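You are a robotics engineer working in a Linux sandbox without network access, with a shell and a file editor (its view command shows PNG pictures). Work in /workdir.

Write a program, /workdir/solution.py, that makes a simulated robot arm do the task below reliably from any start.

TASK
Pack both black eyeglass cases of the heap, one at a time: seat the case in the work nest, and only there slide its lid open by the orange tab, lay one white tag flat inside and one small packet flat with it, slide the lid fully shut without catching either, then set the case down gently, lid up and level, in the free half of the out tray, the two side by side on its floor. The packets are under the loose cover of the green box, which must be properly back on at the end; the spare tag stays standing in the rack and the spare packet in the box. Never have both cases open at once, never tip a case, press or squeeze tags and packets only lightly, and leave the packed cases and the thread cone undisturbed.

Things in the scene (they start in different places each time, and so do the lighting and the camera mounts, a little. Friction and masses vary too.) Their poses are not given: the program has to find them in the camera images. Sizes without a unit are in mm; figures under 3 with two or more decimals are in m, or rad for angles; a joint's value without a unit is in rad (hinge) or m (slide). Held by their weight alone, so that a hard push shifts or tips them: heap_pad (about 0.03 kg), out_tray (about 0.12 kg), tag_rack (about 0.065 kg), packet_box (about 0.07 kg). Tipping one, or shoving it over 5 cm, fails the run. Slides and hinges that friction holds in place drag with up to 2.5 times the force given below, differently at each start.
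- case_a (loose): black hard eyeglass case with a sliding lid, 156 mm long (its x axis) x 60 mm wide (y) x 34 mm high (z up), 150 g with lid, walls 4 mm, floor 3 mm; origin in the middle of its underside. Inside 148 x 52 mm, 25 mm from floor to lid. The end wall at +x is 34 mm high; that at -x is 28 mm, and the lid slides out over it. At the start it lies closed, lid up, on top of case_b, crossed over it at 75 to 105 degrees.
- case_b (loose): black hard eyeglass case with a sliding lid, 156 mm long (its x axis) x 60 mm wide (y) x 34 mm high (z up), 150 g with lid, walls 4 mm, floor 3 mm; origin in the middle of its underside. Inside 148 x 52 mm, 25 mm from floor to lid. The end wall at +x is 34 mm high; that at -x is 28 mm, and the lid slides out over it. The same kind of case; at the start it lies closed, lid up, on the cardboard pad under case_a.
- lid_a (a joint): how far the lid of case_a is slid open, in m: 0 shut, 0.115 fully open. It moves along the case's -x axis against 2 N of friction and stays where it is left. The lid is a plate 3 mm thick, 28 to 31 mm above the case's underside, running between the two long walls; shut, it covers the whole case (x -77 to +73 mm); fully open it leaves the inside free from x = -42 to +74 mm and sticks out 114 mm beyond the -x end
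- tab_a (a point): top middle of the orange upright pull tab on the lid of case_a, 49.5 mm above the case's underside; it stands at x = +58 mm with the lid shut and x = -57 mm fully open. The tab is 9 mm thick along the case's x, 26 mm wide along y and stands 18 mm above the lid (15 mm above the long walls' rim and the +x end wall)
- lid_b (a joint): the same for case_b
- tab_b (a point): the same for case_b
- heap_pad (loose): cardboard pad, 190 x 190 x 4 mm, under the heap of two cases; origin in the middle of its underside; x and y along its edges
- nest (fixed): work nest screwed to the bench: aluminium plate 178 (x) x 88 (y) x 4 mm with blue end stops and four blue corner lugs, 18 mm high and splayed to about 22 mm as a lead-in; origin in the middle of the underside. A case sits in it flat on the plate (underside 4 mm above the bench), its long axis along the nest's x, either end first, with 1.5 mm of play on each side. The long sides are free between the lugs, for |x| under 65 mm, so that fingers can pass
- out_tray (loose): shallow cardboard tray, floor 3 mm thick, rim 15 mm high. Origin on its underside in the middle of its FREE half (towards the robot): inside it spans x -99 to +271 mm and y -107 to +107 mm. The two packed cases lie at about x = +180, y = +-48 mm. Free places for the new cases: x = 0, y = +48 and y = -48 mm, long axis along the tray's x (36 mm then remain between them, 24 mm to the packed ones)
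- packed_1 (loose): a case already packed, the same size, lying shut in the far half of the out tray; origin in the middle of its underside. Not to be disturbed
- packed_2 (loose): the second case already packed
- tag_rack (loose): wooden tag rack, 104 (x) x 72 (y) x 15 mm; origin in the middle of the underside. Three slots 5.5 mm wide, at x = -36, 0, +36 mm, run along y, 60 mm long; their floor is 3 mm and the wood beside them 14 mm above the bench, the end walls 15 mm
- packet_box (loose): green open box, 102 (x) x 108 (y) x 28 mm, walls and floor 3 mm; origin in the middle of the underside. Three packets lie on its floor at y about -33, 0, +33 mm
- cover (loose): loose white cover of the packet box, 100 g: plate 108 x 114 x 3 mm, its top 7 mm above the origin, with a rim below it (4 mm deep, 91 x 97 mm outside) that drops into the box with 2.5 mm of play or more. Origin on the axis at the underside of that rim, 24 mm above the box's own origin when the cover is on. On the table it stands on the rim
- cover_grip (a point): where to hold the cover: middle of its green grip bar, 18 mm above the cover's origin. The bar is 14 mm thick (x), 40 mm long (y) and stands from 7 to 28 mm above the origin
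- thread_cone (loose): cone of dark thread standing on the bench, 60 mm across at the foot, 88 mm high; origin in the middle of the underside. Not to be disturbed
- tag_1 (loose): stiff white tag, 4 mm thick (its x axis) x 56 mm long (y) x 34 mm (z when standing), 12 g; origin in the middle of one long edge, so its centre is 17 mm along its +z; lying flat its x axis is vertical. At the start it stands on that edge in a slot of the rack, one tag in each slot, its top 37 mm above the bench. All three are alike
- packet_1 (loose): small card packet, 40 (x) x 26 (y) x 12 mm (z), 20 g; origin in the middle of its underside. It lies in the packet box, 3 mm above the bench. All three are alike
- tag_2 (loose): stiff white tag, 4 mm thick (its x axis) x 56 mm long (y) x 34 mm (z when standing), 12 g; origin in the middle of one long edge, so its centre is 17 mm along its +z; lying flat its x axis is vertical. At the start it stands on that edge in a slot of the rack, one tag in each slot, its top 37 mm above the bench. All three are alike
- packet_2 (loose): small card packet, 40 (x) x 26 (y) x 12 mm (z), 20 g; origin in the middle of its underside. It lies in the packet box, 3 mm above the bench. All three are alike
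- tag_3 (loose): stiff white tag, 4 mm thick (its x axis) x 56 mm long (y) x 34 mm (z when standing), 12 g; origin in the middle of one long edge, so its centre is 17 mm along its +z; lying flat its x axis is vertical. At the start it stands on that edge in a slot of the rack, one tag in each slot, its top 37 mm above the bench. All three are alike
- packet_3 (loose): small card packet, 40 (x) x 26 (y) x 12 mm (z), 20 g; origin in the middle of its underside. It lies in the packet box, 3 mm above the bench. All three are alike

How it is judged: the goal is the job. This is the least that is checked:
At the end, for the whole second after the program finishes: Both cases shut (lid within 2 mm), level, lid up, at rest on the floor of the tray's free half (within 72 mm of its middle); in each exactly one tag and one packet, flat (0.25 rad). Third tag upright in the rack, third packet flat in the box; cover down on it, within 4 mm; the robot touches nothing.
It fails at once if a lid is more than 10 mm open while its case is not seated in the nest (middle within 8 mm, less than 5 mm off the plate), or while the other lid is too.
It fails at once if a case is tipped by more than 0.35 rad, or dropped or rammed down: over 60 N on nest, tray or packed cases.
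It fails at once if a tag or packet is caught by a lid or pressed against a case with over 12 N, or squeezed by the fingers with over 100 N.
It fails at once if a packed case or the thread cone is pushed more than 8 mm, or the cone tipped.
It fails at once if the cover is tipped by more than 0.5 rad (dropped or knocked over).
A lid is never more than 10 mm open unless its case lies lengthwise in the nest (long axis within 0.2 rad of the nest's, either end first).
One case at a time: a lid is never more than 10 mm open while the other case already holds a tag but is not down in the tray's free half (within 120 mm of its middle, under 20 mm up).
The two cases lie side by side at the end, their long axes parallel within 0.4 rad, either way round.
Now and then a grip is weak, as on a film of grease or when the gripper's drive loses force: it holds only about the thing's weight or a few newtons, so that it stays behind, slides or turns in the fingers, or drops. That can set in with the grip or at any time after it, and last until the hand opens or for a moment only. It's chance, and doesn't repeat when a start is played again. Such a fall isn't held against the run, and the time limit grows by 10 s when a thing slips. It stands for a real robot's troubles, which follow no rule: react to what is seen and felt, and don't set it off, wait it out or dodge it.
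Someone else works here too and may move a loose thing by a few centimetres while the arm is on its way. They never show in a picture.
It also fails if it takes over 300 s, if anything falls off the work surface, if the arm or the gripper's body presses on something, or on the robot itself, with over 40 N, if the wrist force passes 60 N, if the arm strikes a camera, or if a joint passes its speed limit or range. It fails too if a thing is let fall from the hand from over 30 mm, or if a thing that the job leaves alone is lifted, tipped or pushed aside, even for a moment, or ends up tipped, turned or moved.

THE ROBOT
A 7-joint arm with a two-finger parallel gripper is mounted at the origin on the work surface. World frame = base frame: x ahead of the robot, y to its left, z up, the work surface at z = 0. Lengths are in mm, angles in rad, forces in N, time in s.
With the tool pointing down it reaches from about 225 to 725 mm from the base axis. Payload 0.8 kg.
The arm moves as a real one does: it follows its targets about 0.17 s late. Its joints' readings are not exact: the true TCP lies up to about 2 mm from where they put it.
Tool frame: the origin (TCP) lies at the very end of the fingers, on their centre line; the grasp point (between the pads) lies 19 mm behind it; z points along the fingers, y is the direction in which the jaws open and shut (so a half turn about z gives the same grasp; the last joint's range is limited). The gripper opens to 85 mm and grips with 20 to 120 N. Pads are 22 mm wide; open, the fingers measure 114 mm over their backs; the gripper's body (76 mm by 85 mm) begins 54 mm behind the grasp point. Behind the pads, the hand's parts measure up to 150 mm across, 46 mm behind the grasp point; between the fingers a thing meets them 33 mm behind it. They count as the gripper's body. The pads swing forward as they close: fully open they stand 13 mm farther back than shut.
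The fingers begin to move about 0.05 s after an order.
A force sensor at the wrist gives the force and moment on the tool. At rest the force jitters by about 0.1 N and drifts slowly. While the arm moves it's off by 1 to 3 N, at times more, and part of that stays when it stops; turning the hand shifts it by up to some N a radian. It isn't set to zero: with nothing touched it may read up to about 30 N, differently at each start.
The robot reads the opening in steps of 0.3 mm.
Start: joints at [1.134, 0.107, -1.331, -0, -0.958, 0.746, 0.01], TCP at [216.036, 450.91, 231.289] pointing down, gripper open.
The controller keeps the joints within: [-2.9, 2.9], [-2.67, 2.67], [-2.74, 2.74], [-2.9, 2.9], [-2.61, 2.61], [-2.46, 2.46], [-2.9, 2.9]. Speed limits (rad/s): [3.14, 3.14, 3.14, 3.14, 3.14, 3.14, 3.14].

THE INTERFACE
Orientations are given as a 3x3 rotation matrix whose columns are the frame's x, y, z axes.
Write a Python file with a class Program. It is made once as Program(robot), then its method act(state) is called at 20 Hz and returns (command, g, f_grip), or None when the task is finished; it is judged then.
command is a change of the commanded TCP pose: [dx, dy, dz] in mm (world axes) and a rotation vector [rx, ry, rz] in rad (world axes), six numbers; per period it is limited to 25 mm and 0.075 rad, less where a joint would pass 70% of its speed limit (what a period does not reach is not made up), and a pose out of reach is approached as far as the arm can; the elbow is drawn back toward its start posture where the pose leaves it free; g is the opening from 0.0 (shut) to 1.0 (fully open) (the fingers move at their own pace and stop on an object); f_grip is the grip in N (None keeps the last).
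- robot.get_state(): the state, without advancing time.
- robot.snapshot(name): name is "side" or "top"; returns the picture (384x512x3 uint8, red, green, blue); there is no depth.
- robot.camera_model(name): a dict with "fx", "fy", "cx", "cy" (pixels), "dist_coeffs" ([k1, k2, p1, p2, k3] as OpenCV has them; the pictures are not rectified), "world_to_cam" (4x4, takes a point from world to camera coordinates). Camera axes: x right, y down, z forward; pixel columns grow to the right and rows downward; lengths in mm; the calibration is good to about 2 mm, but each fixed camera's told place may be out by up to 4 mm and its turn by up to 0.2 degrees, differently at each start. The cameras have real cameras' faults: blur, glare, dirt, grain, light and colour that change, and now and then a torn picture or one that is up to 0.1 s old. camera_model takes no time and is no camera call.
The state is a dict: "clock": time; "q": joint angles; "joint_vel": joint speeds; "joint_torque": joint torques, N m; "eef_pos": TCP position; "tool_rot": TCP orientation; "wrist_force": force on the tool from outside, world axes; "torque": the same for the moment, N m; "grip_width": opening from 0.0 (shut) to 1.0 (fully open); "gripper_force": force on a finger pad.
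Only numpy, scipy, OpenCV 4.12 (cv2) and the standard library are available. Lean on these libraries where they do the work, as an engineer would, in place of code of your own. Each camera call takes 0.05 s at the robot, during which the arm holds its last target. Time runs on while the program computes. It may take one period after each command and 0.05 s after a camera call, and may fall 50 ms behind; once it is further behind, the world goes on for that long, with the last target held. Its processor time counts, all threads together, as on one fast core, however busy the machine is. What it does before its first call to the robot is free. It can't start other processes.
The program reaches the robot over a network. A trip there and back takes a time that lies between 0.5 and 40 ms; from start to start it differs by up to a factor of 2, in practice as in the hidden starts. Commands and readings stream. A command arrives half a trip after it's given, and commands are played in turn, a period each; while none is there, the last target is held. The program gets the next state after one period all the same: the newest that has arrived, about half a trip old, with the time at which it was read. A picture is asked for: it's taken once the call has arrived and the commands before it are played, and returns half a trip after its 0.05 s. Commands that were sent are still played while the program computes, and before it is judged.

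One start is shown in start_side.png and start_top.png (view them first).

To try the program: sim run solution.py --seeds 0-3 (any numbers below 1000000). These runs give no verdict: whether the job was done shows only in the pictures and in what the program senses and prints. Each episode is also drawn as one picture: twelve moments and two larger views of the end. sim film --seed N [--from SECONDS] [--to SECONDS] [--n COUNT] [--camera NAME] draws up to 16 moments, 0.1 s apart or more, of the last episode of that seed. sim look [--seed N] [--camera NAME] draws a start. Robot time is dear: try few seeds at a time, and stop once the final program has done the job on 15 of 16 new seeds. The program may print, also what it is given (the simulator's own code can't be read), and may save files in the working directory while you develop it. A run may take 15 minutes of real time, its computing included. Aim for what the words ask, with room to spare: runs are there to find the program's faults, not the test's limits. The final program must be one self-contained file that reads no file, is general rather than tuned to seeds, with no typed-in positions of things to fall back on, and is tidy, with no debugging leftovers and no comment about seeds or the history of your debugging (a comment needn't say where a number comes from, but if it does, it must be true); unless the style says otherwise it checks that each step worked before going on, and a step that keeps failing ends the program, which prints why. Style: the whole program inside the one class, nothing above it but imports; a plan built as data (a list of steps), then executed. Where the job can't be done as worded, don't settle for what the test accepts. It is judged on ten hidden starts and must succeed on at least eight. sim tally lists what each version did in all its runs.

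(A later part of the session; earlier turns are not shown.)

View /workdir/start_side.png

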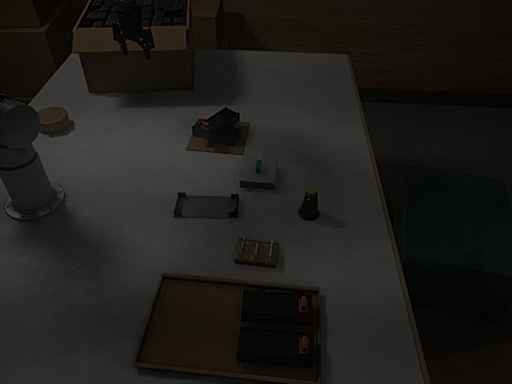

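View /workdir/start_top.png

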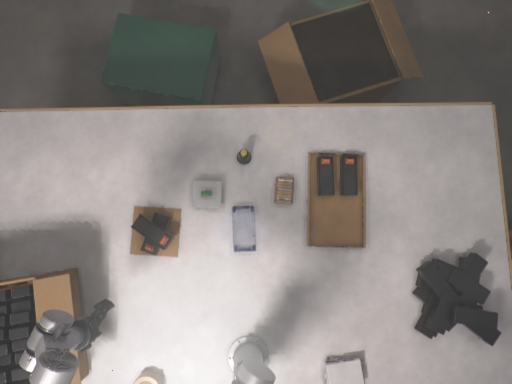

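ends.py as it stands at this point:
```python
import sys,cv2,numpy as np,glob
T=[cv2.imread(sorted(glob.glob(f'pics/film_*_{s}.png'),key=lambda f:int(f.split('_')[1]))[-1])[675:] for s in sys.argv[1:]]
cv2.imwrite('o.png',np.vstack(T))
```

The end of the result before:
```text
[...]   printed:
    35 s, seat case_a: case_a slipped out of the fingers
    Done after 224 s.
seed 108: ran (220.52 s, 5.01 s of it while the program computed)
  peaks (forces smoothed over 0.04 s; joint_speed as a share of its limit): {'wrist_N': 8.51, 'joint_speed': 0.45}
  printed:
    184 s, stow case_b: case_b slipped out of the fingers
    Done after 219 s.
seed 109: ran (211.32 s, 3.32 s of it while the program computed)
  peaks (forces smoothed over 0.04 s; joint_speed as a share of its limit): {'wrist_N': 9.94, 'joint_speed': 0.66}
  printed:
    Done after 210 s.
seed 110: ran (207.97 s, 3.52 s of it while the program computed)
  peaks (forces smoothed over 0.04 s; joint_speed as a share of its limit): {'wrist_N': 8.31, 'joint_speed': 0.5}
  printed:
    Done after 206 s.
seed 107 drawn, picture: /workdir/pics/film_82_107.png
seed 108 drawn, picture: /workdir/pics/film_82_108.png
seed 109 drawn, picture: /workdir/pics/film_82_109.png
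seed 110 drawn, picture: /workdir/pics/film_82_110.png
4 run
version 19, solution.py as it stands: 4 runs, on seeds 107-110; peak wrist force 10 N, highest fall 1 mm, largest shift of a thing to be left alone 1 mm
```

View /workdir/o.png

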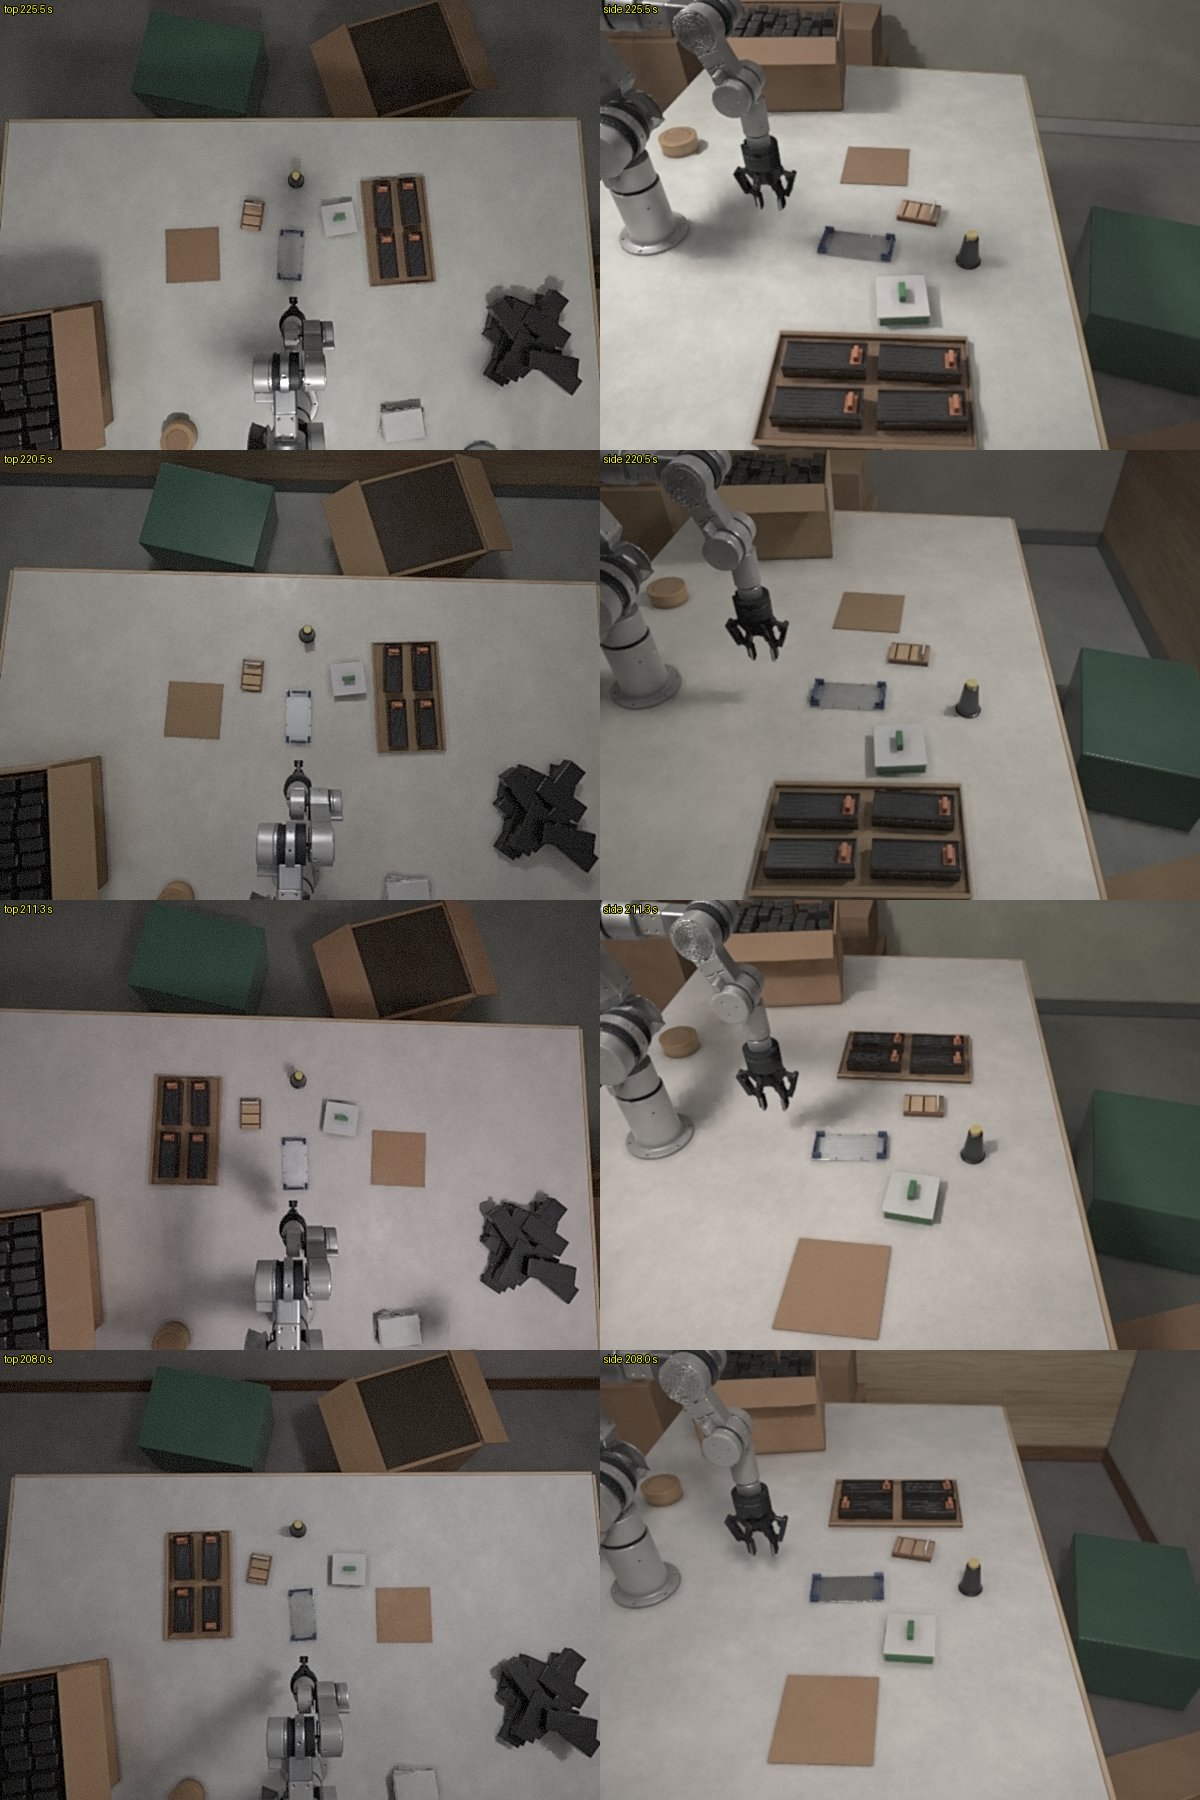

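```bash
cd /workdir && sim run solution.py --seeds 111-114 | grep -v drawn; sim tally | tail -1; python3 ends.py 111 112 113 114
```

View /workdir/o.png

```text
seed 111: ran (223.88 s, 4.53 s of it while the program computed)
  peaks (forces smoothed over 0.04 s; joint_speed as a share of its limit): {'wrist_N': 9.89, 'joint_speed': 0.45}
  printed:
    61 s, lay tag_1 case_a: tag_1 slipped out of the fingers
    Done after 222 s.
seed 112: ran (213.66 s, 5.17 s of it while the program computed)
  peaks (forces smoothed over 0.04 s; joint_speed as a share of its limit): {'wrist_N': 9.83, 'joint_speed': 0.68}
  printed:
    Done after 212 s.
seed 113: ran (224.53 s, 4.76 s of it while the program computed)
  peaks (forces smoothed over 0.04 s; joint_speed as a share of its limit): {'wrist_N': 9.46, 'joint_speed': 0.67}
  printed:
    22 s, uncover: cover slipped out of the fingers
    Done after 223 s.
seed 114: ran (214.8 s, 4.32 s of it while the program computed)
  peaks (forces smoothed over 0.04 s; joint_speed as a share of its limit): {'wrist_N': 7.87, 'joint_speed': 0.68}
  printed:
    Done after 213 s.
4 run
version 19, solution.py as it stands: 8 runs, on seeds 107-114; peak wrist force 10 N, highest fall 1 mm, largest shift of a thing to be left alone 1 mm
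```

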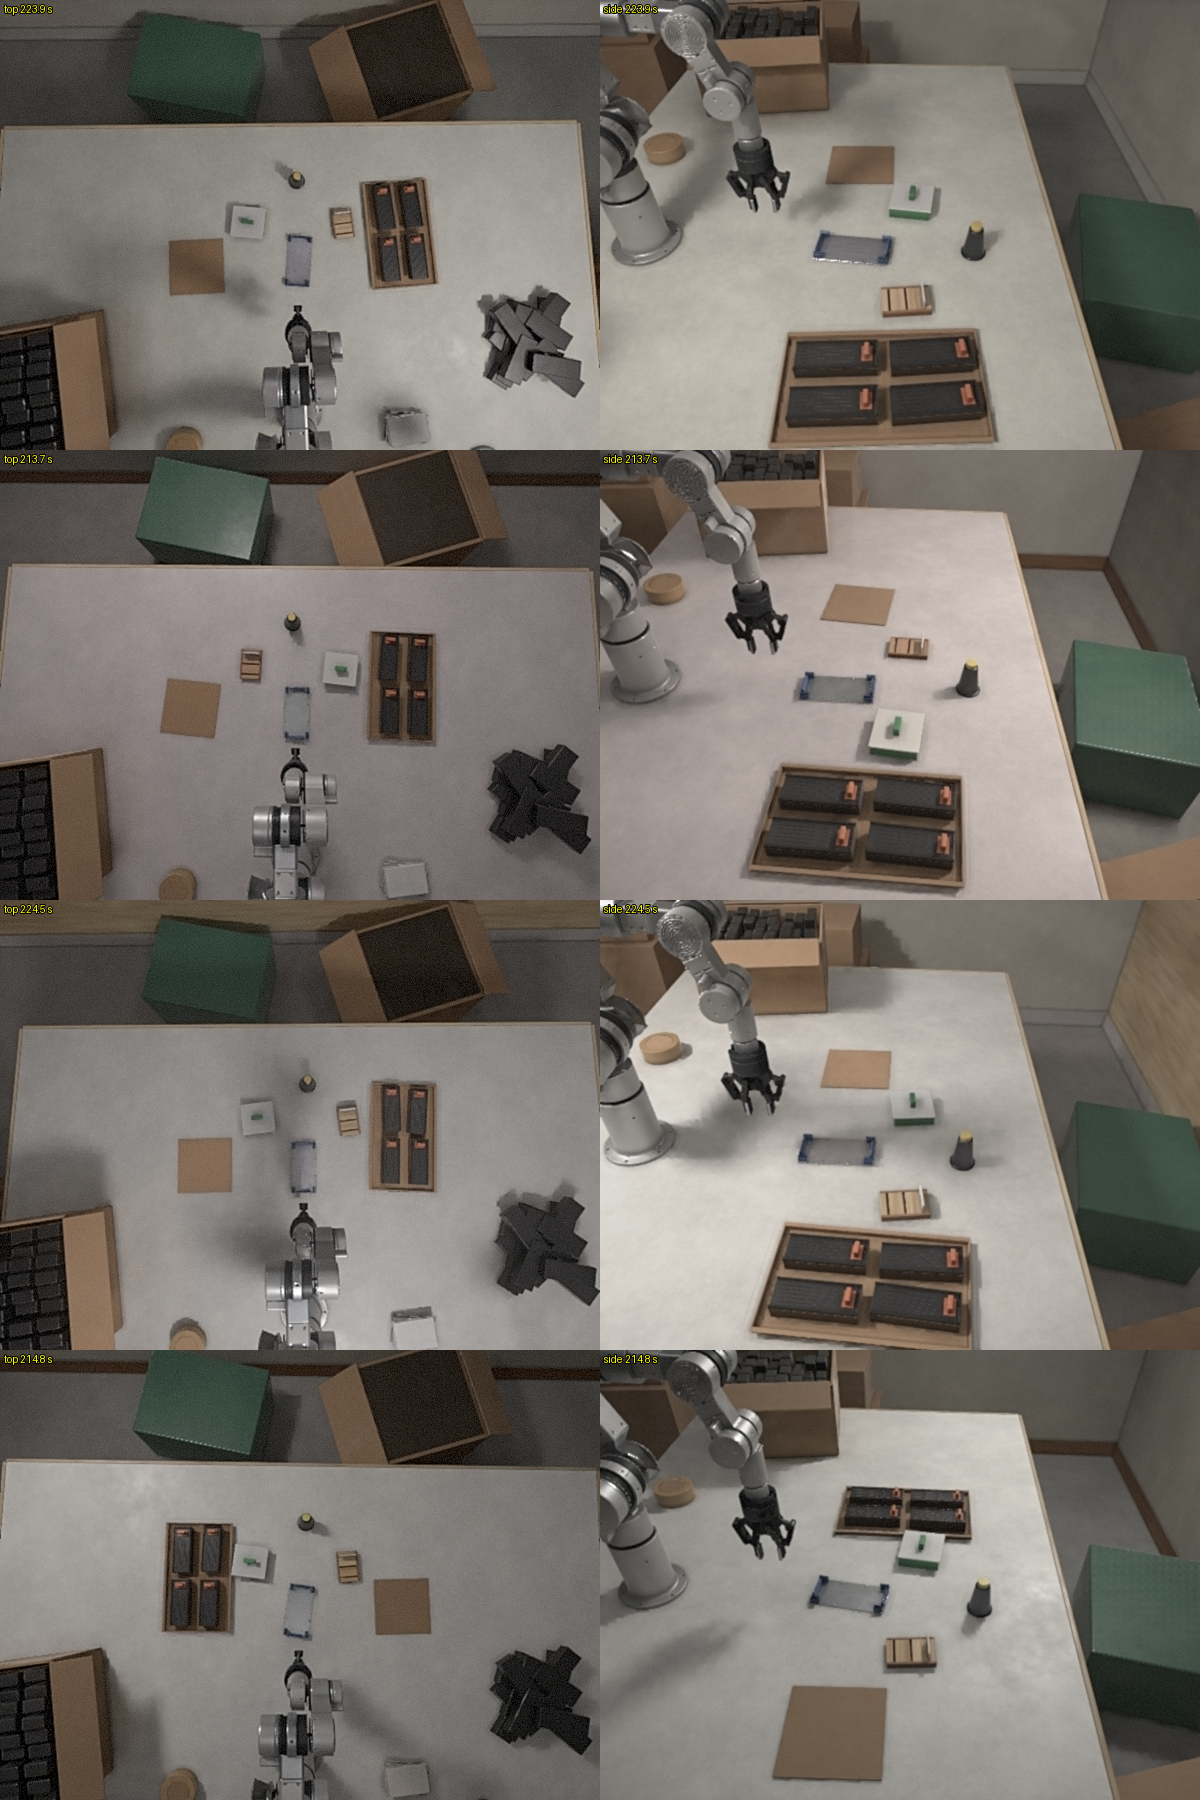

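```bash
cd /workdir && sim run solution.py --seeds 115-118 | grep -v drawn; sim tally | tail -1; python3 ends.py 115 116 117 118
```

View /workdir/o.png

```text
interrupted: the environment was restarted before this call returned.
```

```text
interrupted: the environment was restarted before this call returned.
```

Call bash:
```json
{"restart": true}
```

```bash
cd /workdir; timeout 60 sim tally | tail -4; ls -lt --time-style=full-iso pics | head -14; ls -l --time-style=full-iso solution.py; grep -n "note\|seed\|open(" solution.py; python3 -c "import ast;t=ast.parse(open('solution.py').read());print([type(n).__name__ for n in t.body])"; pgrep -af "sim run"; ls -t /tmp/bash_jobs.$UID | head -4
```

```text
version 16, solution.py: 4 runs, on seeds 103-106; peak wrist force 10 N, highest fall 1 mm, largest shift of a thing to be left alone 4 mm
version 17, dev.py: 1 runs, on seeds 104; peak wrist force 10 N, highest fall 1 mm, largest shift of a thing to be left alone 3 mm
version 18, dev.py: 2 runs, on seeds 44-45; peak wrist force 9 N, highest fall 1 mm, largest shift of a thing to be left alone 2 mm
version 19, solution.py as it stands: 12 runs, on seeds 107-118; peak wrist force 10 N, highest fall 1 mm, largest shift of a thing to be left alone 1 mm
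total 76920
-rw-r--r-- 1 agent agent 1766295 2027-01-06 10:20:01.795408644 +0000 film_86_114.png
-rw-r--r-- 1 agent agent 1741514 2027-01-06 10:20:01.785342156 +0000 film_86_113.png
-rw-r--r-- 1 agent agent 1776914 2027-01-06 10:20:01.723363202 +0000 film_86_112.png
-rw-r--r-- 1 agent agent 1767610 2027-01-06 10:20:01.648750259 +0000 film_86_111.png
-rw-r--r-- 1 agent agent 1730006 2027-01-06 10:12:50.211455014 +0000 film_82_110.png
-rw-r--r-- 1 agent agent 1746513 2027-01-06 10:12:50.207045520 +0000 film_82_109.png
-rw-r--r-- 1 agent agent 1749371 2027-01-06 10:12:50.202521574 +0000 film_82_108.png
-rw-r--r-- 1 agent agent 1773377 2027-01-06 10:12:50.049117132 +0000 film_82_107.png
-rw-r--r-- 1 agent agent 1805683 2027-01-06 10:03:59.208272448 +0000 film_78_45.png
-rw-r--r-- 1 agent agent 1746510 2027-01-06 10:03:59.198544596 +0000 film_78_44.png
-rw-r--r-- 1 agent agent 1222582 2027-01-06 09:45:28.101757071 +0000 part_4_106.png
-rw-r--r-- 1 agent agent 1743692 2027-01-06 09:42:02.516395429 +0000 film_76_104.png
-rw-r--r-- 1 agent agent 1749244 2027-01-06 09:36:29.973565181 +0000 film_75_106.png
-rw-r--r-- 1 agent agent 69938 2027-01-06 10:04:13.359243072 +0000 solution.py
['Import', 'Import', 'ImportFrom', 'ImportFrom', 'ClassDef']
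c4b989ddbd49
5b686896ff26
```

```bash
cd /workdir && for d in /tmp/bash_jobs.$UID/*; do grep -l "seed 115" $d/stdout 2>/dev/null; done; for s in 115 116 117 118; do timeout 30 sim film --seed $s --n 12 --camera side; done
```

```text
picture: /workdir/pics/part_5_115.png
picture: /workdir/pics/part_6_116.png
picture: /workdir/pics/part_7_117.png
picture: /workdir/pics/part_8_118.png
```

```bash
cd /workdir && python3 -c "
import cv2,numpy as np
T=[cv2.imread(f'pics/part_{5+i}_{115+i}.png') for i in range(4)]
cv2.imwrite('o.png',np.vstack([np.hstack(T[:2]),np.hstack(T[2:])]))"; (timeout 620 sim run solution.py --seeds 119-122 > last.txt 2>&1 &)
```

View /workdir/o.png

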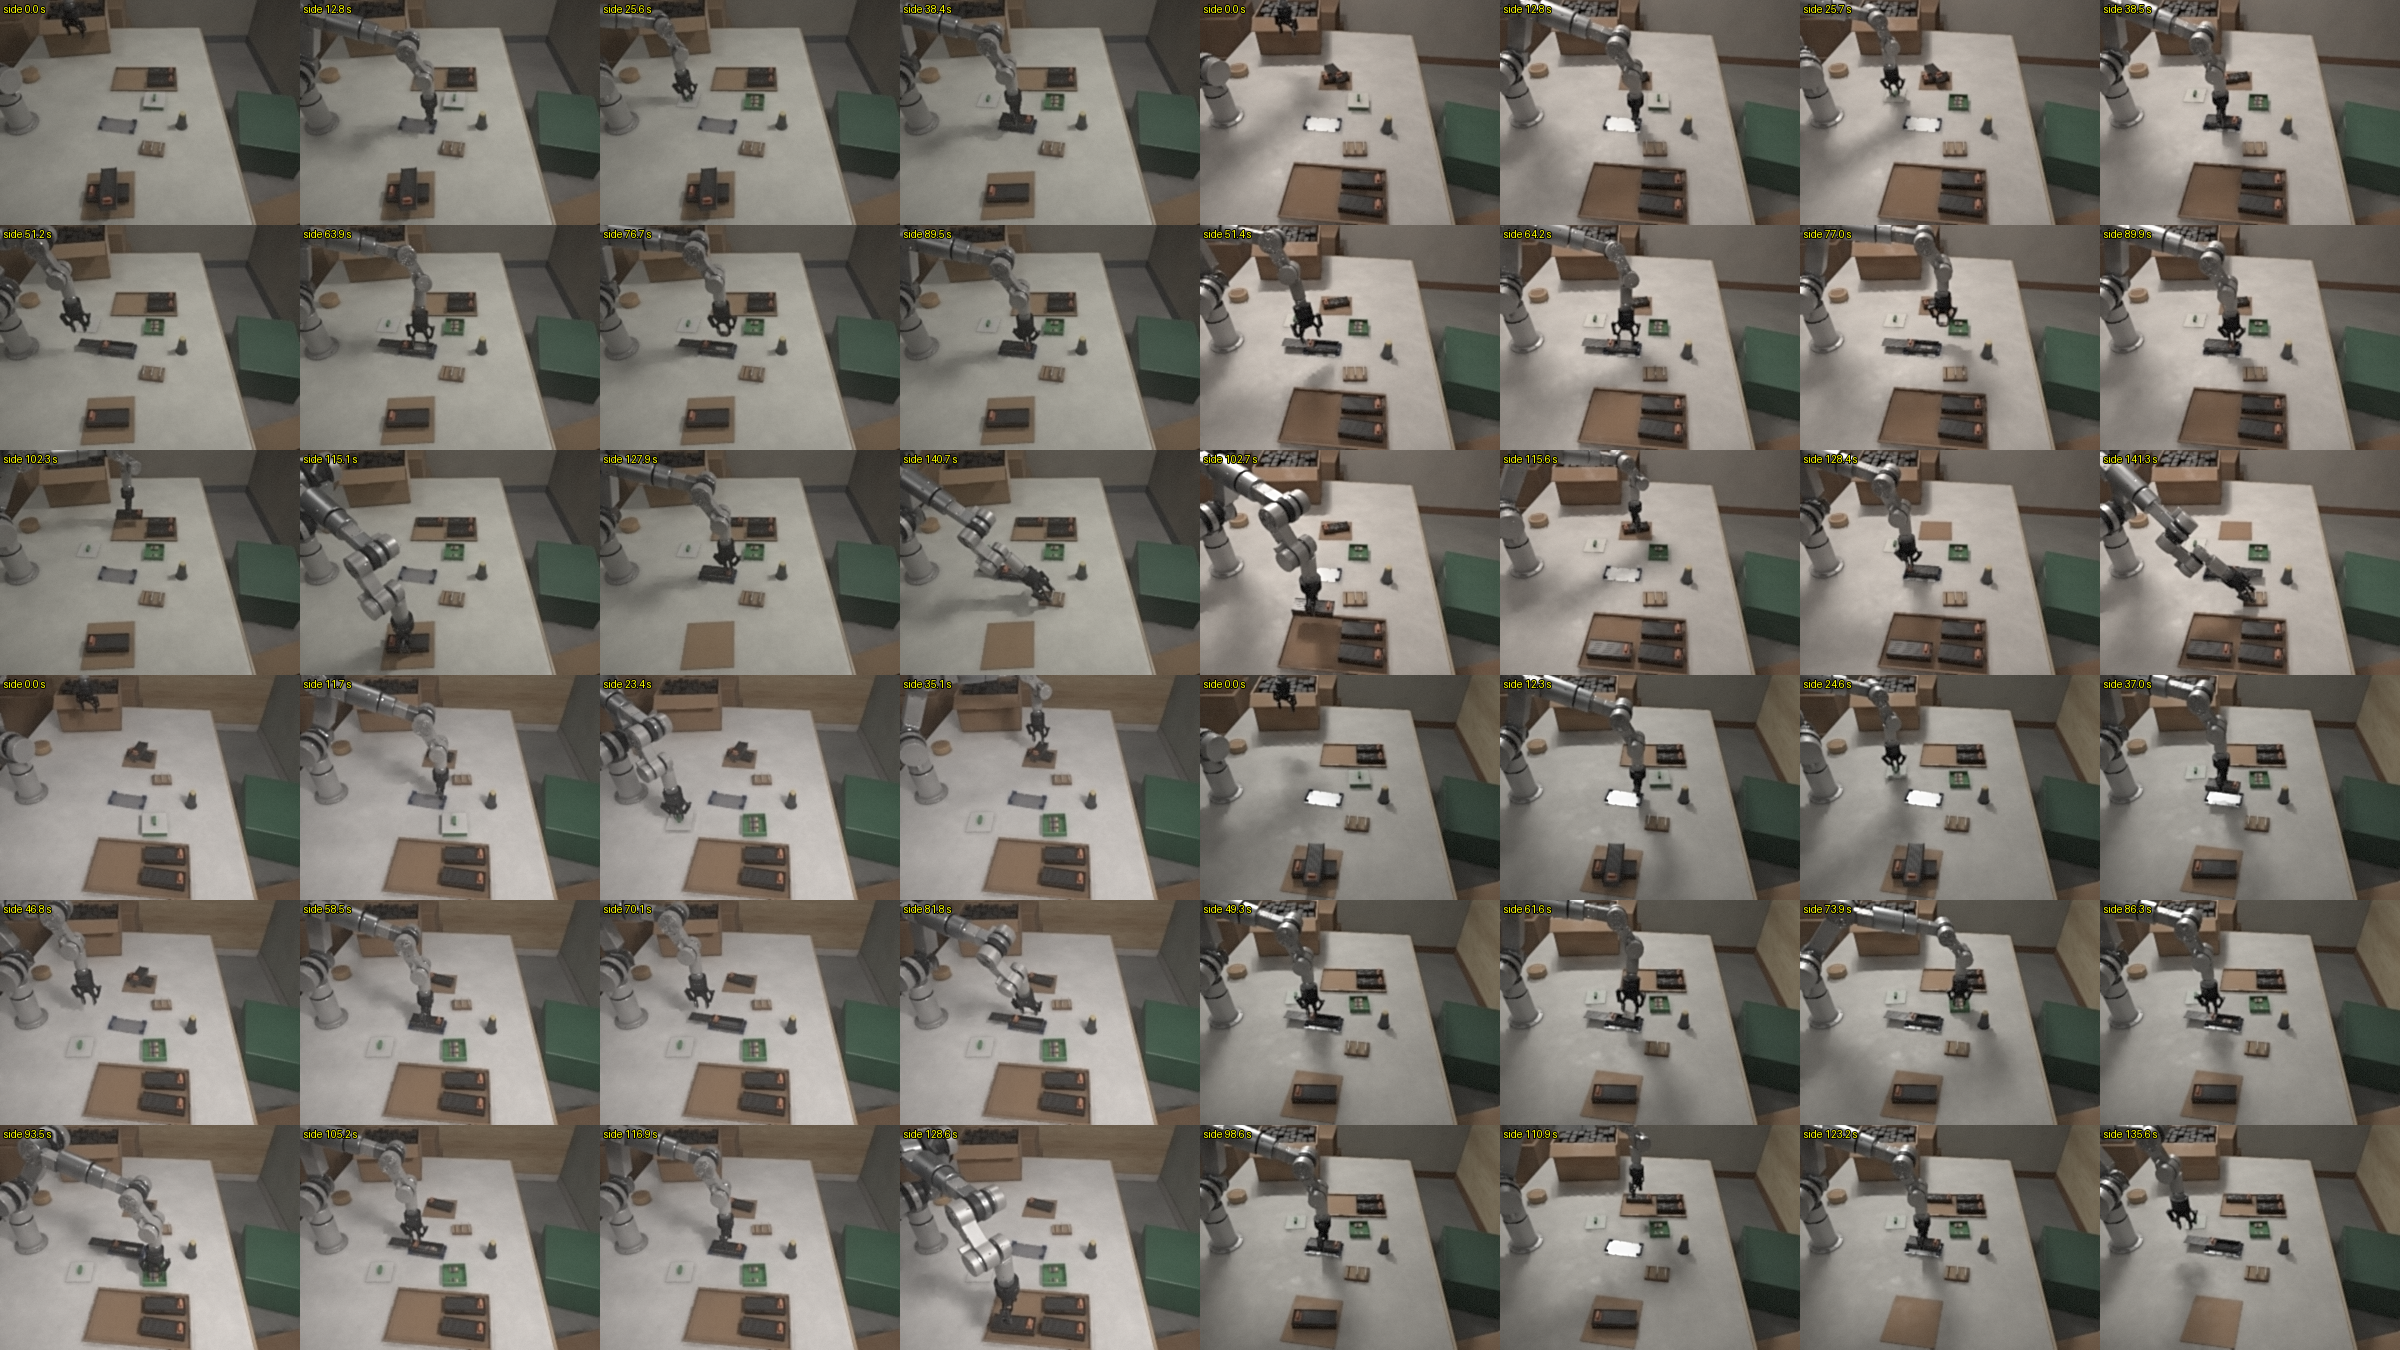

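```bash
cd /workdir && for i in $(seq 120); do pgrep -f "sim run solution" -a | grep -qv pgrep || break; grep -q "^4 run" last.txt && break; sleep 5; done; grep -v drawn last.txt; timeout 20 sim tally | tail -1; python3 ends.py 119 120 121 122
```

View /workdir/o.png

```text
seed 119: ran (222.07 s, 4.1 s of it while the program computed)
  peaks (forces smoothed over 0.04 s; joint_speed as a share of its limit): {'wrist_N': 9.14, 'joint_speed': 0.5}
  printed:
    36 s, seat case_a: case_a slipped out of the fingers
    Done after 220 s.
seed 120: ran (212.03 s, 3.81 s of it while the program computed)
  peaks (forces smoothed over 0.04 s; joint_speed as a share of its limit): {'wrist_N': 8.97, 'joint_speed': 0.45}
  printed:
    Done after 210 s.
seed 121: ran (208.52 s, 4.7 s of it while the program computed)
  peaks (forces smoothed over 0.04 s; joint_speed as a share of its limit): {'wrist_N': 9.24, 'joint_speed': 0.5}
  printed:
    Done after 207 s.
seed 122: ran (210.65 s, 3.93 s of it while the program computed)
  peaks (forces smoothed over 0.04 s; joint_speed as a share of its limit): {'wrist_N': 10.1, 'joint_speed': 0.5}
  printed:
    Done after 209 s.
4 run
version 19, solution.py as it stands: 16 runs, on seeds 107-122; peak wrist force 10 N, highest fall 1 mm, largest shift of a thing to be left alone 1 mm
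```

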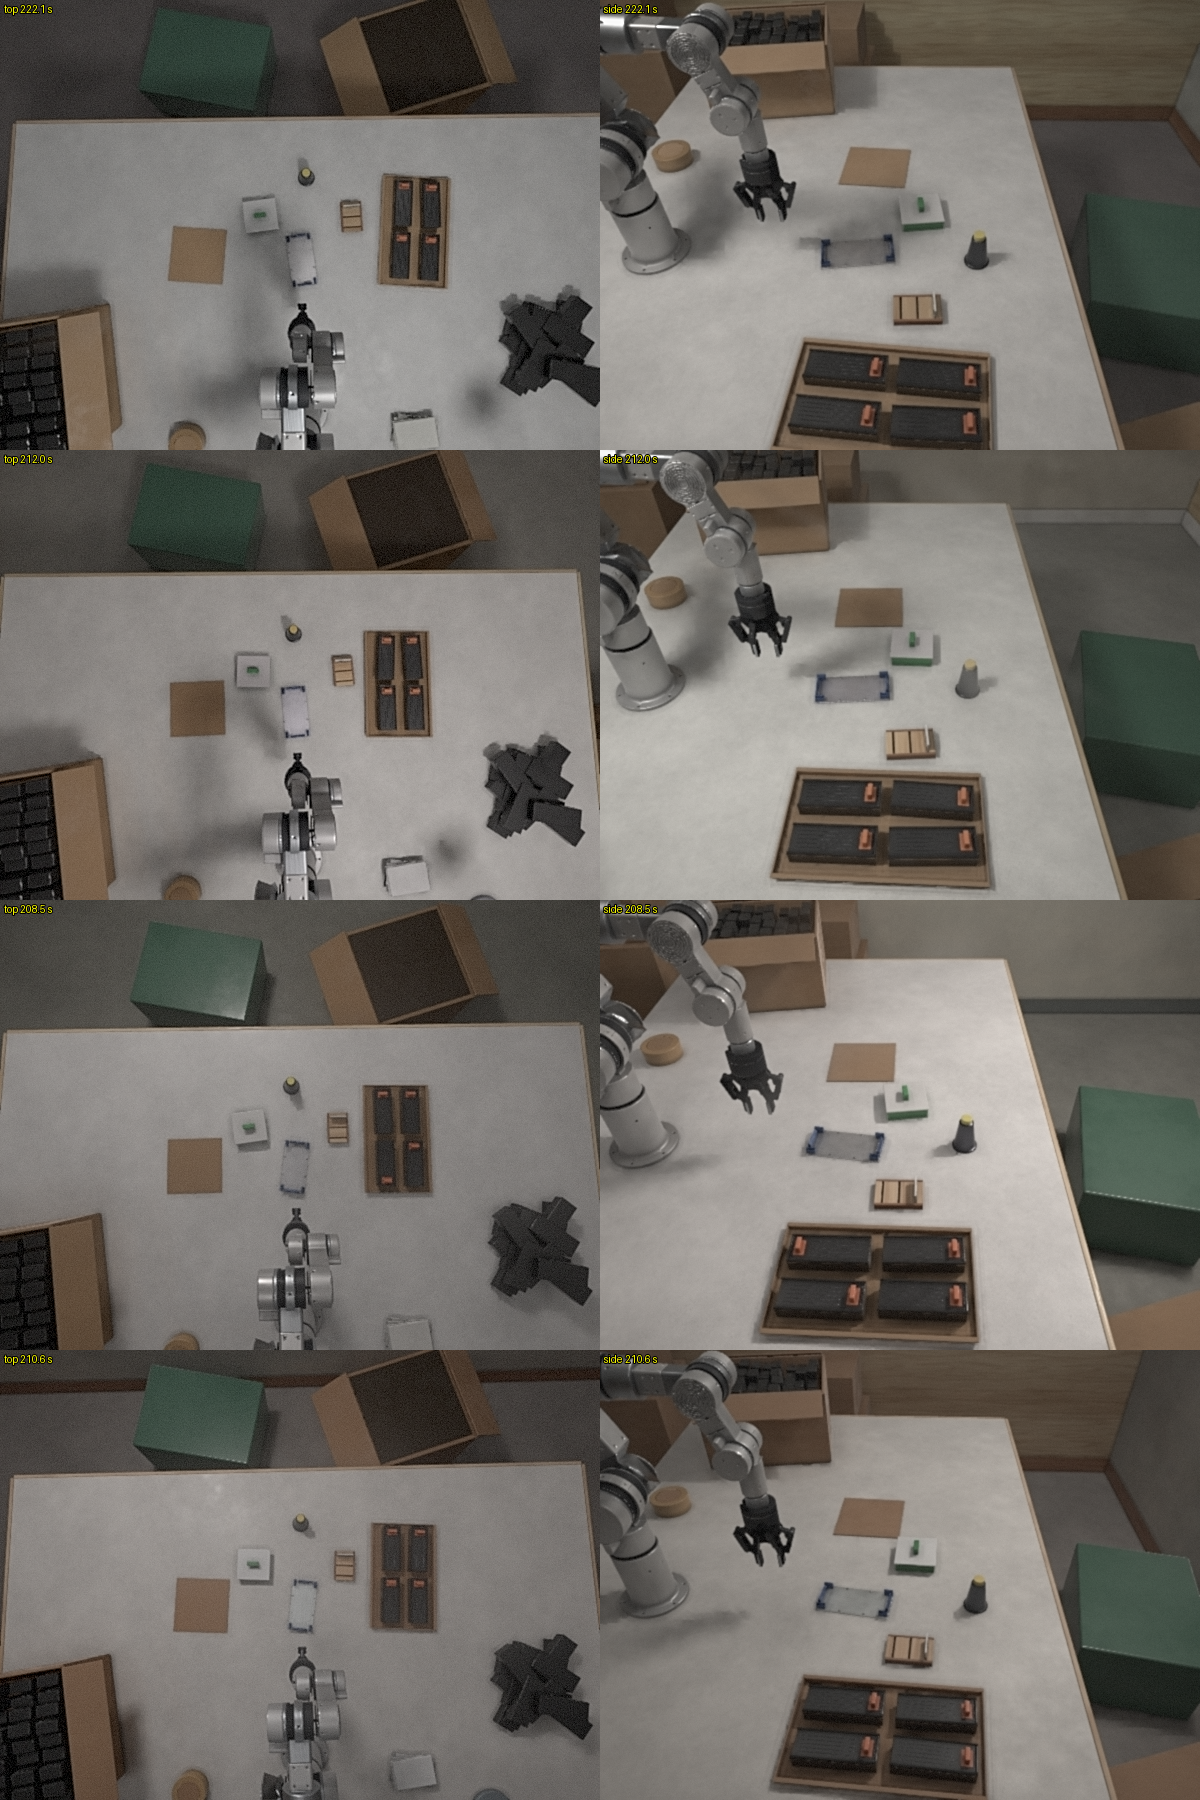

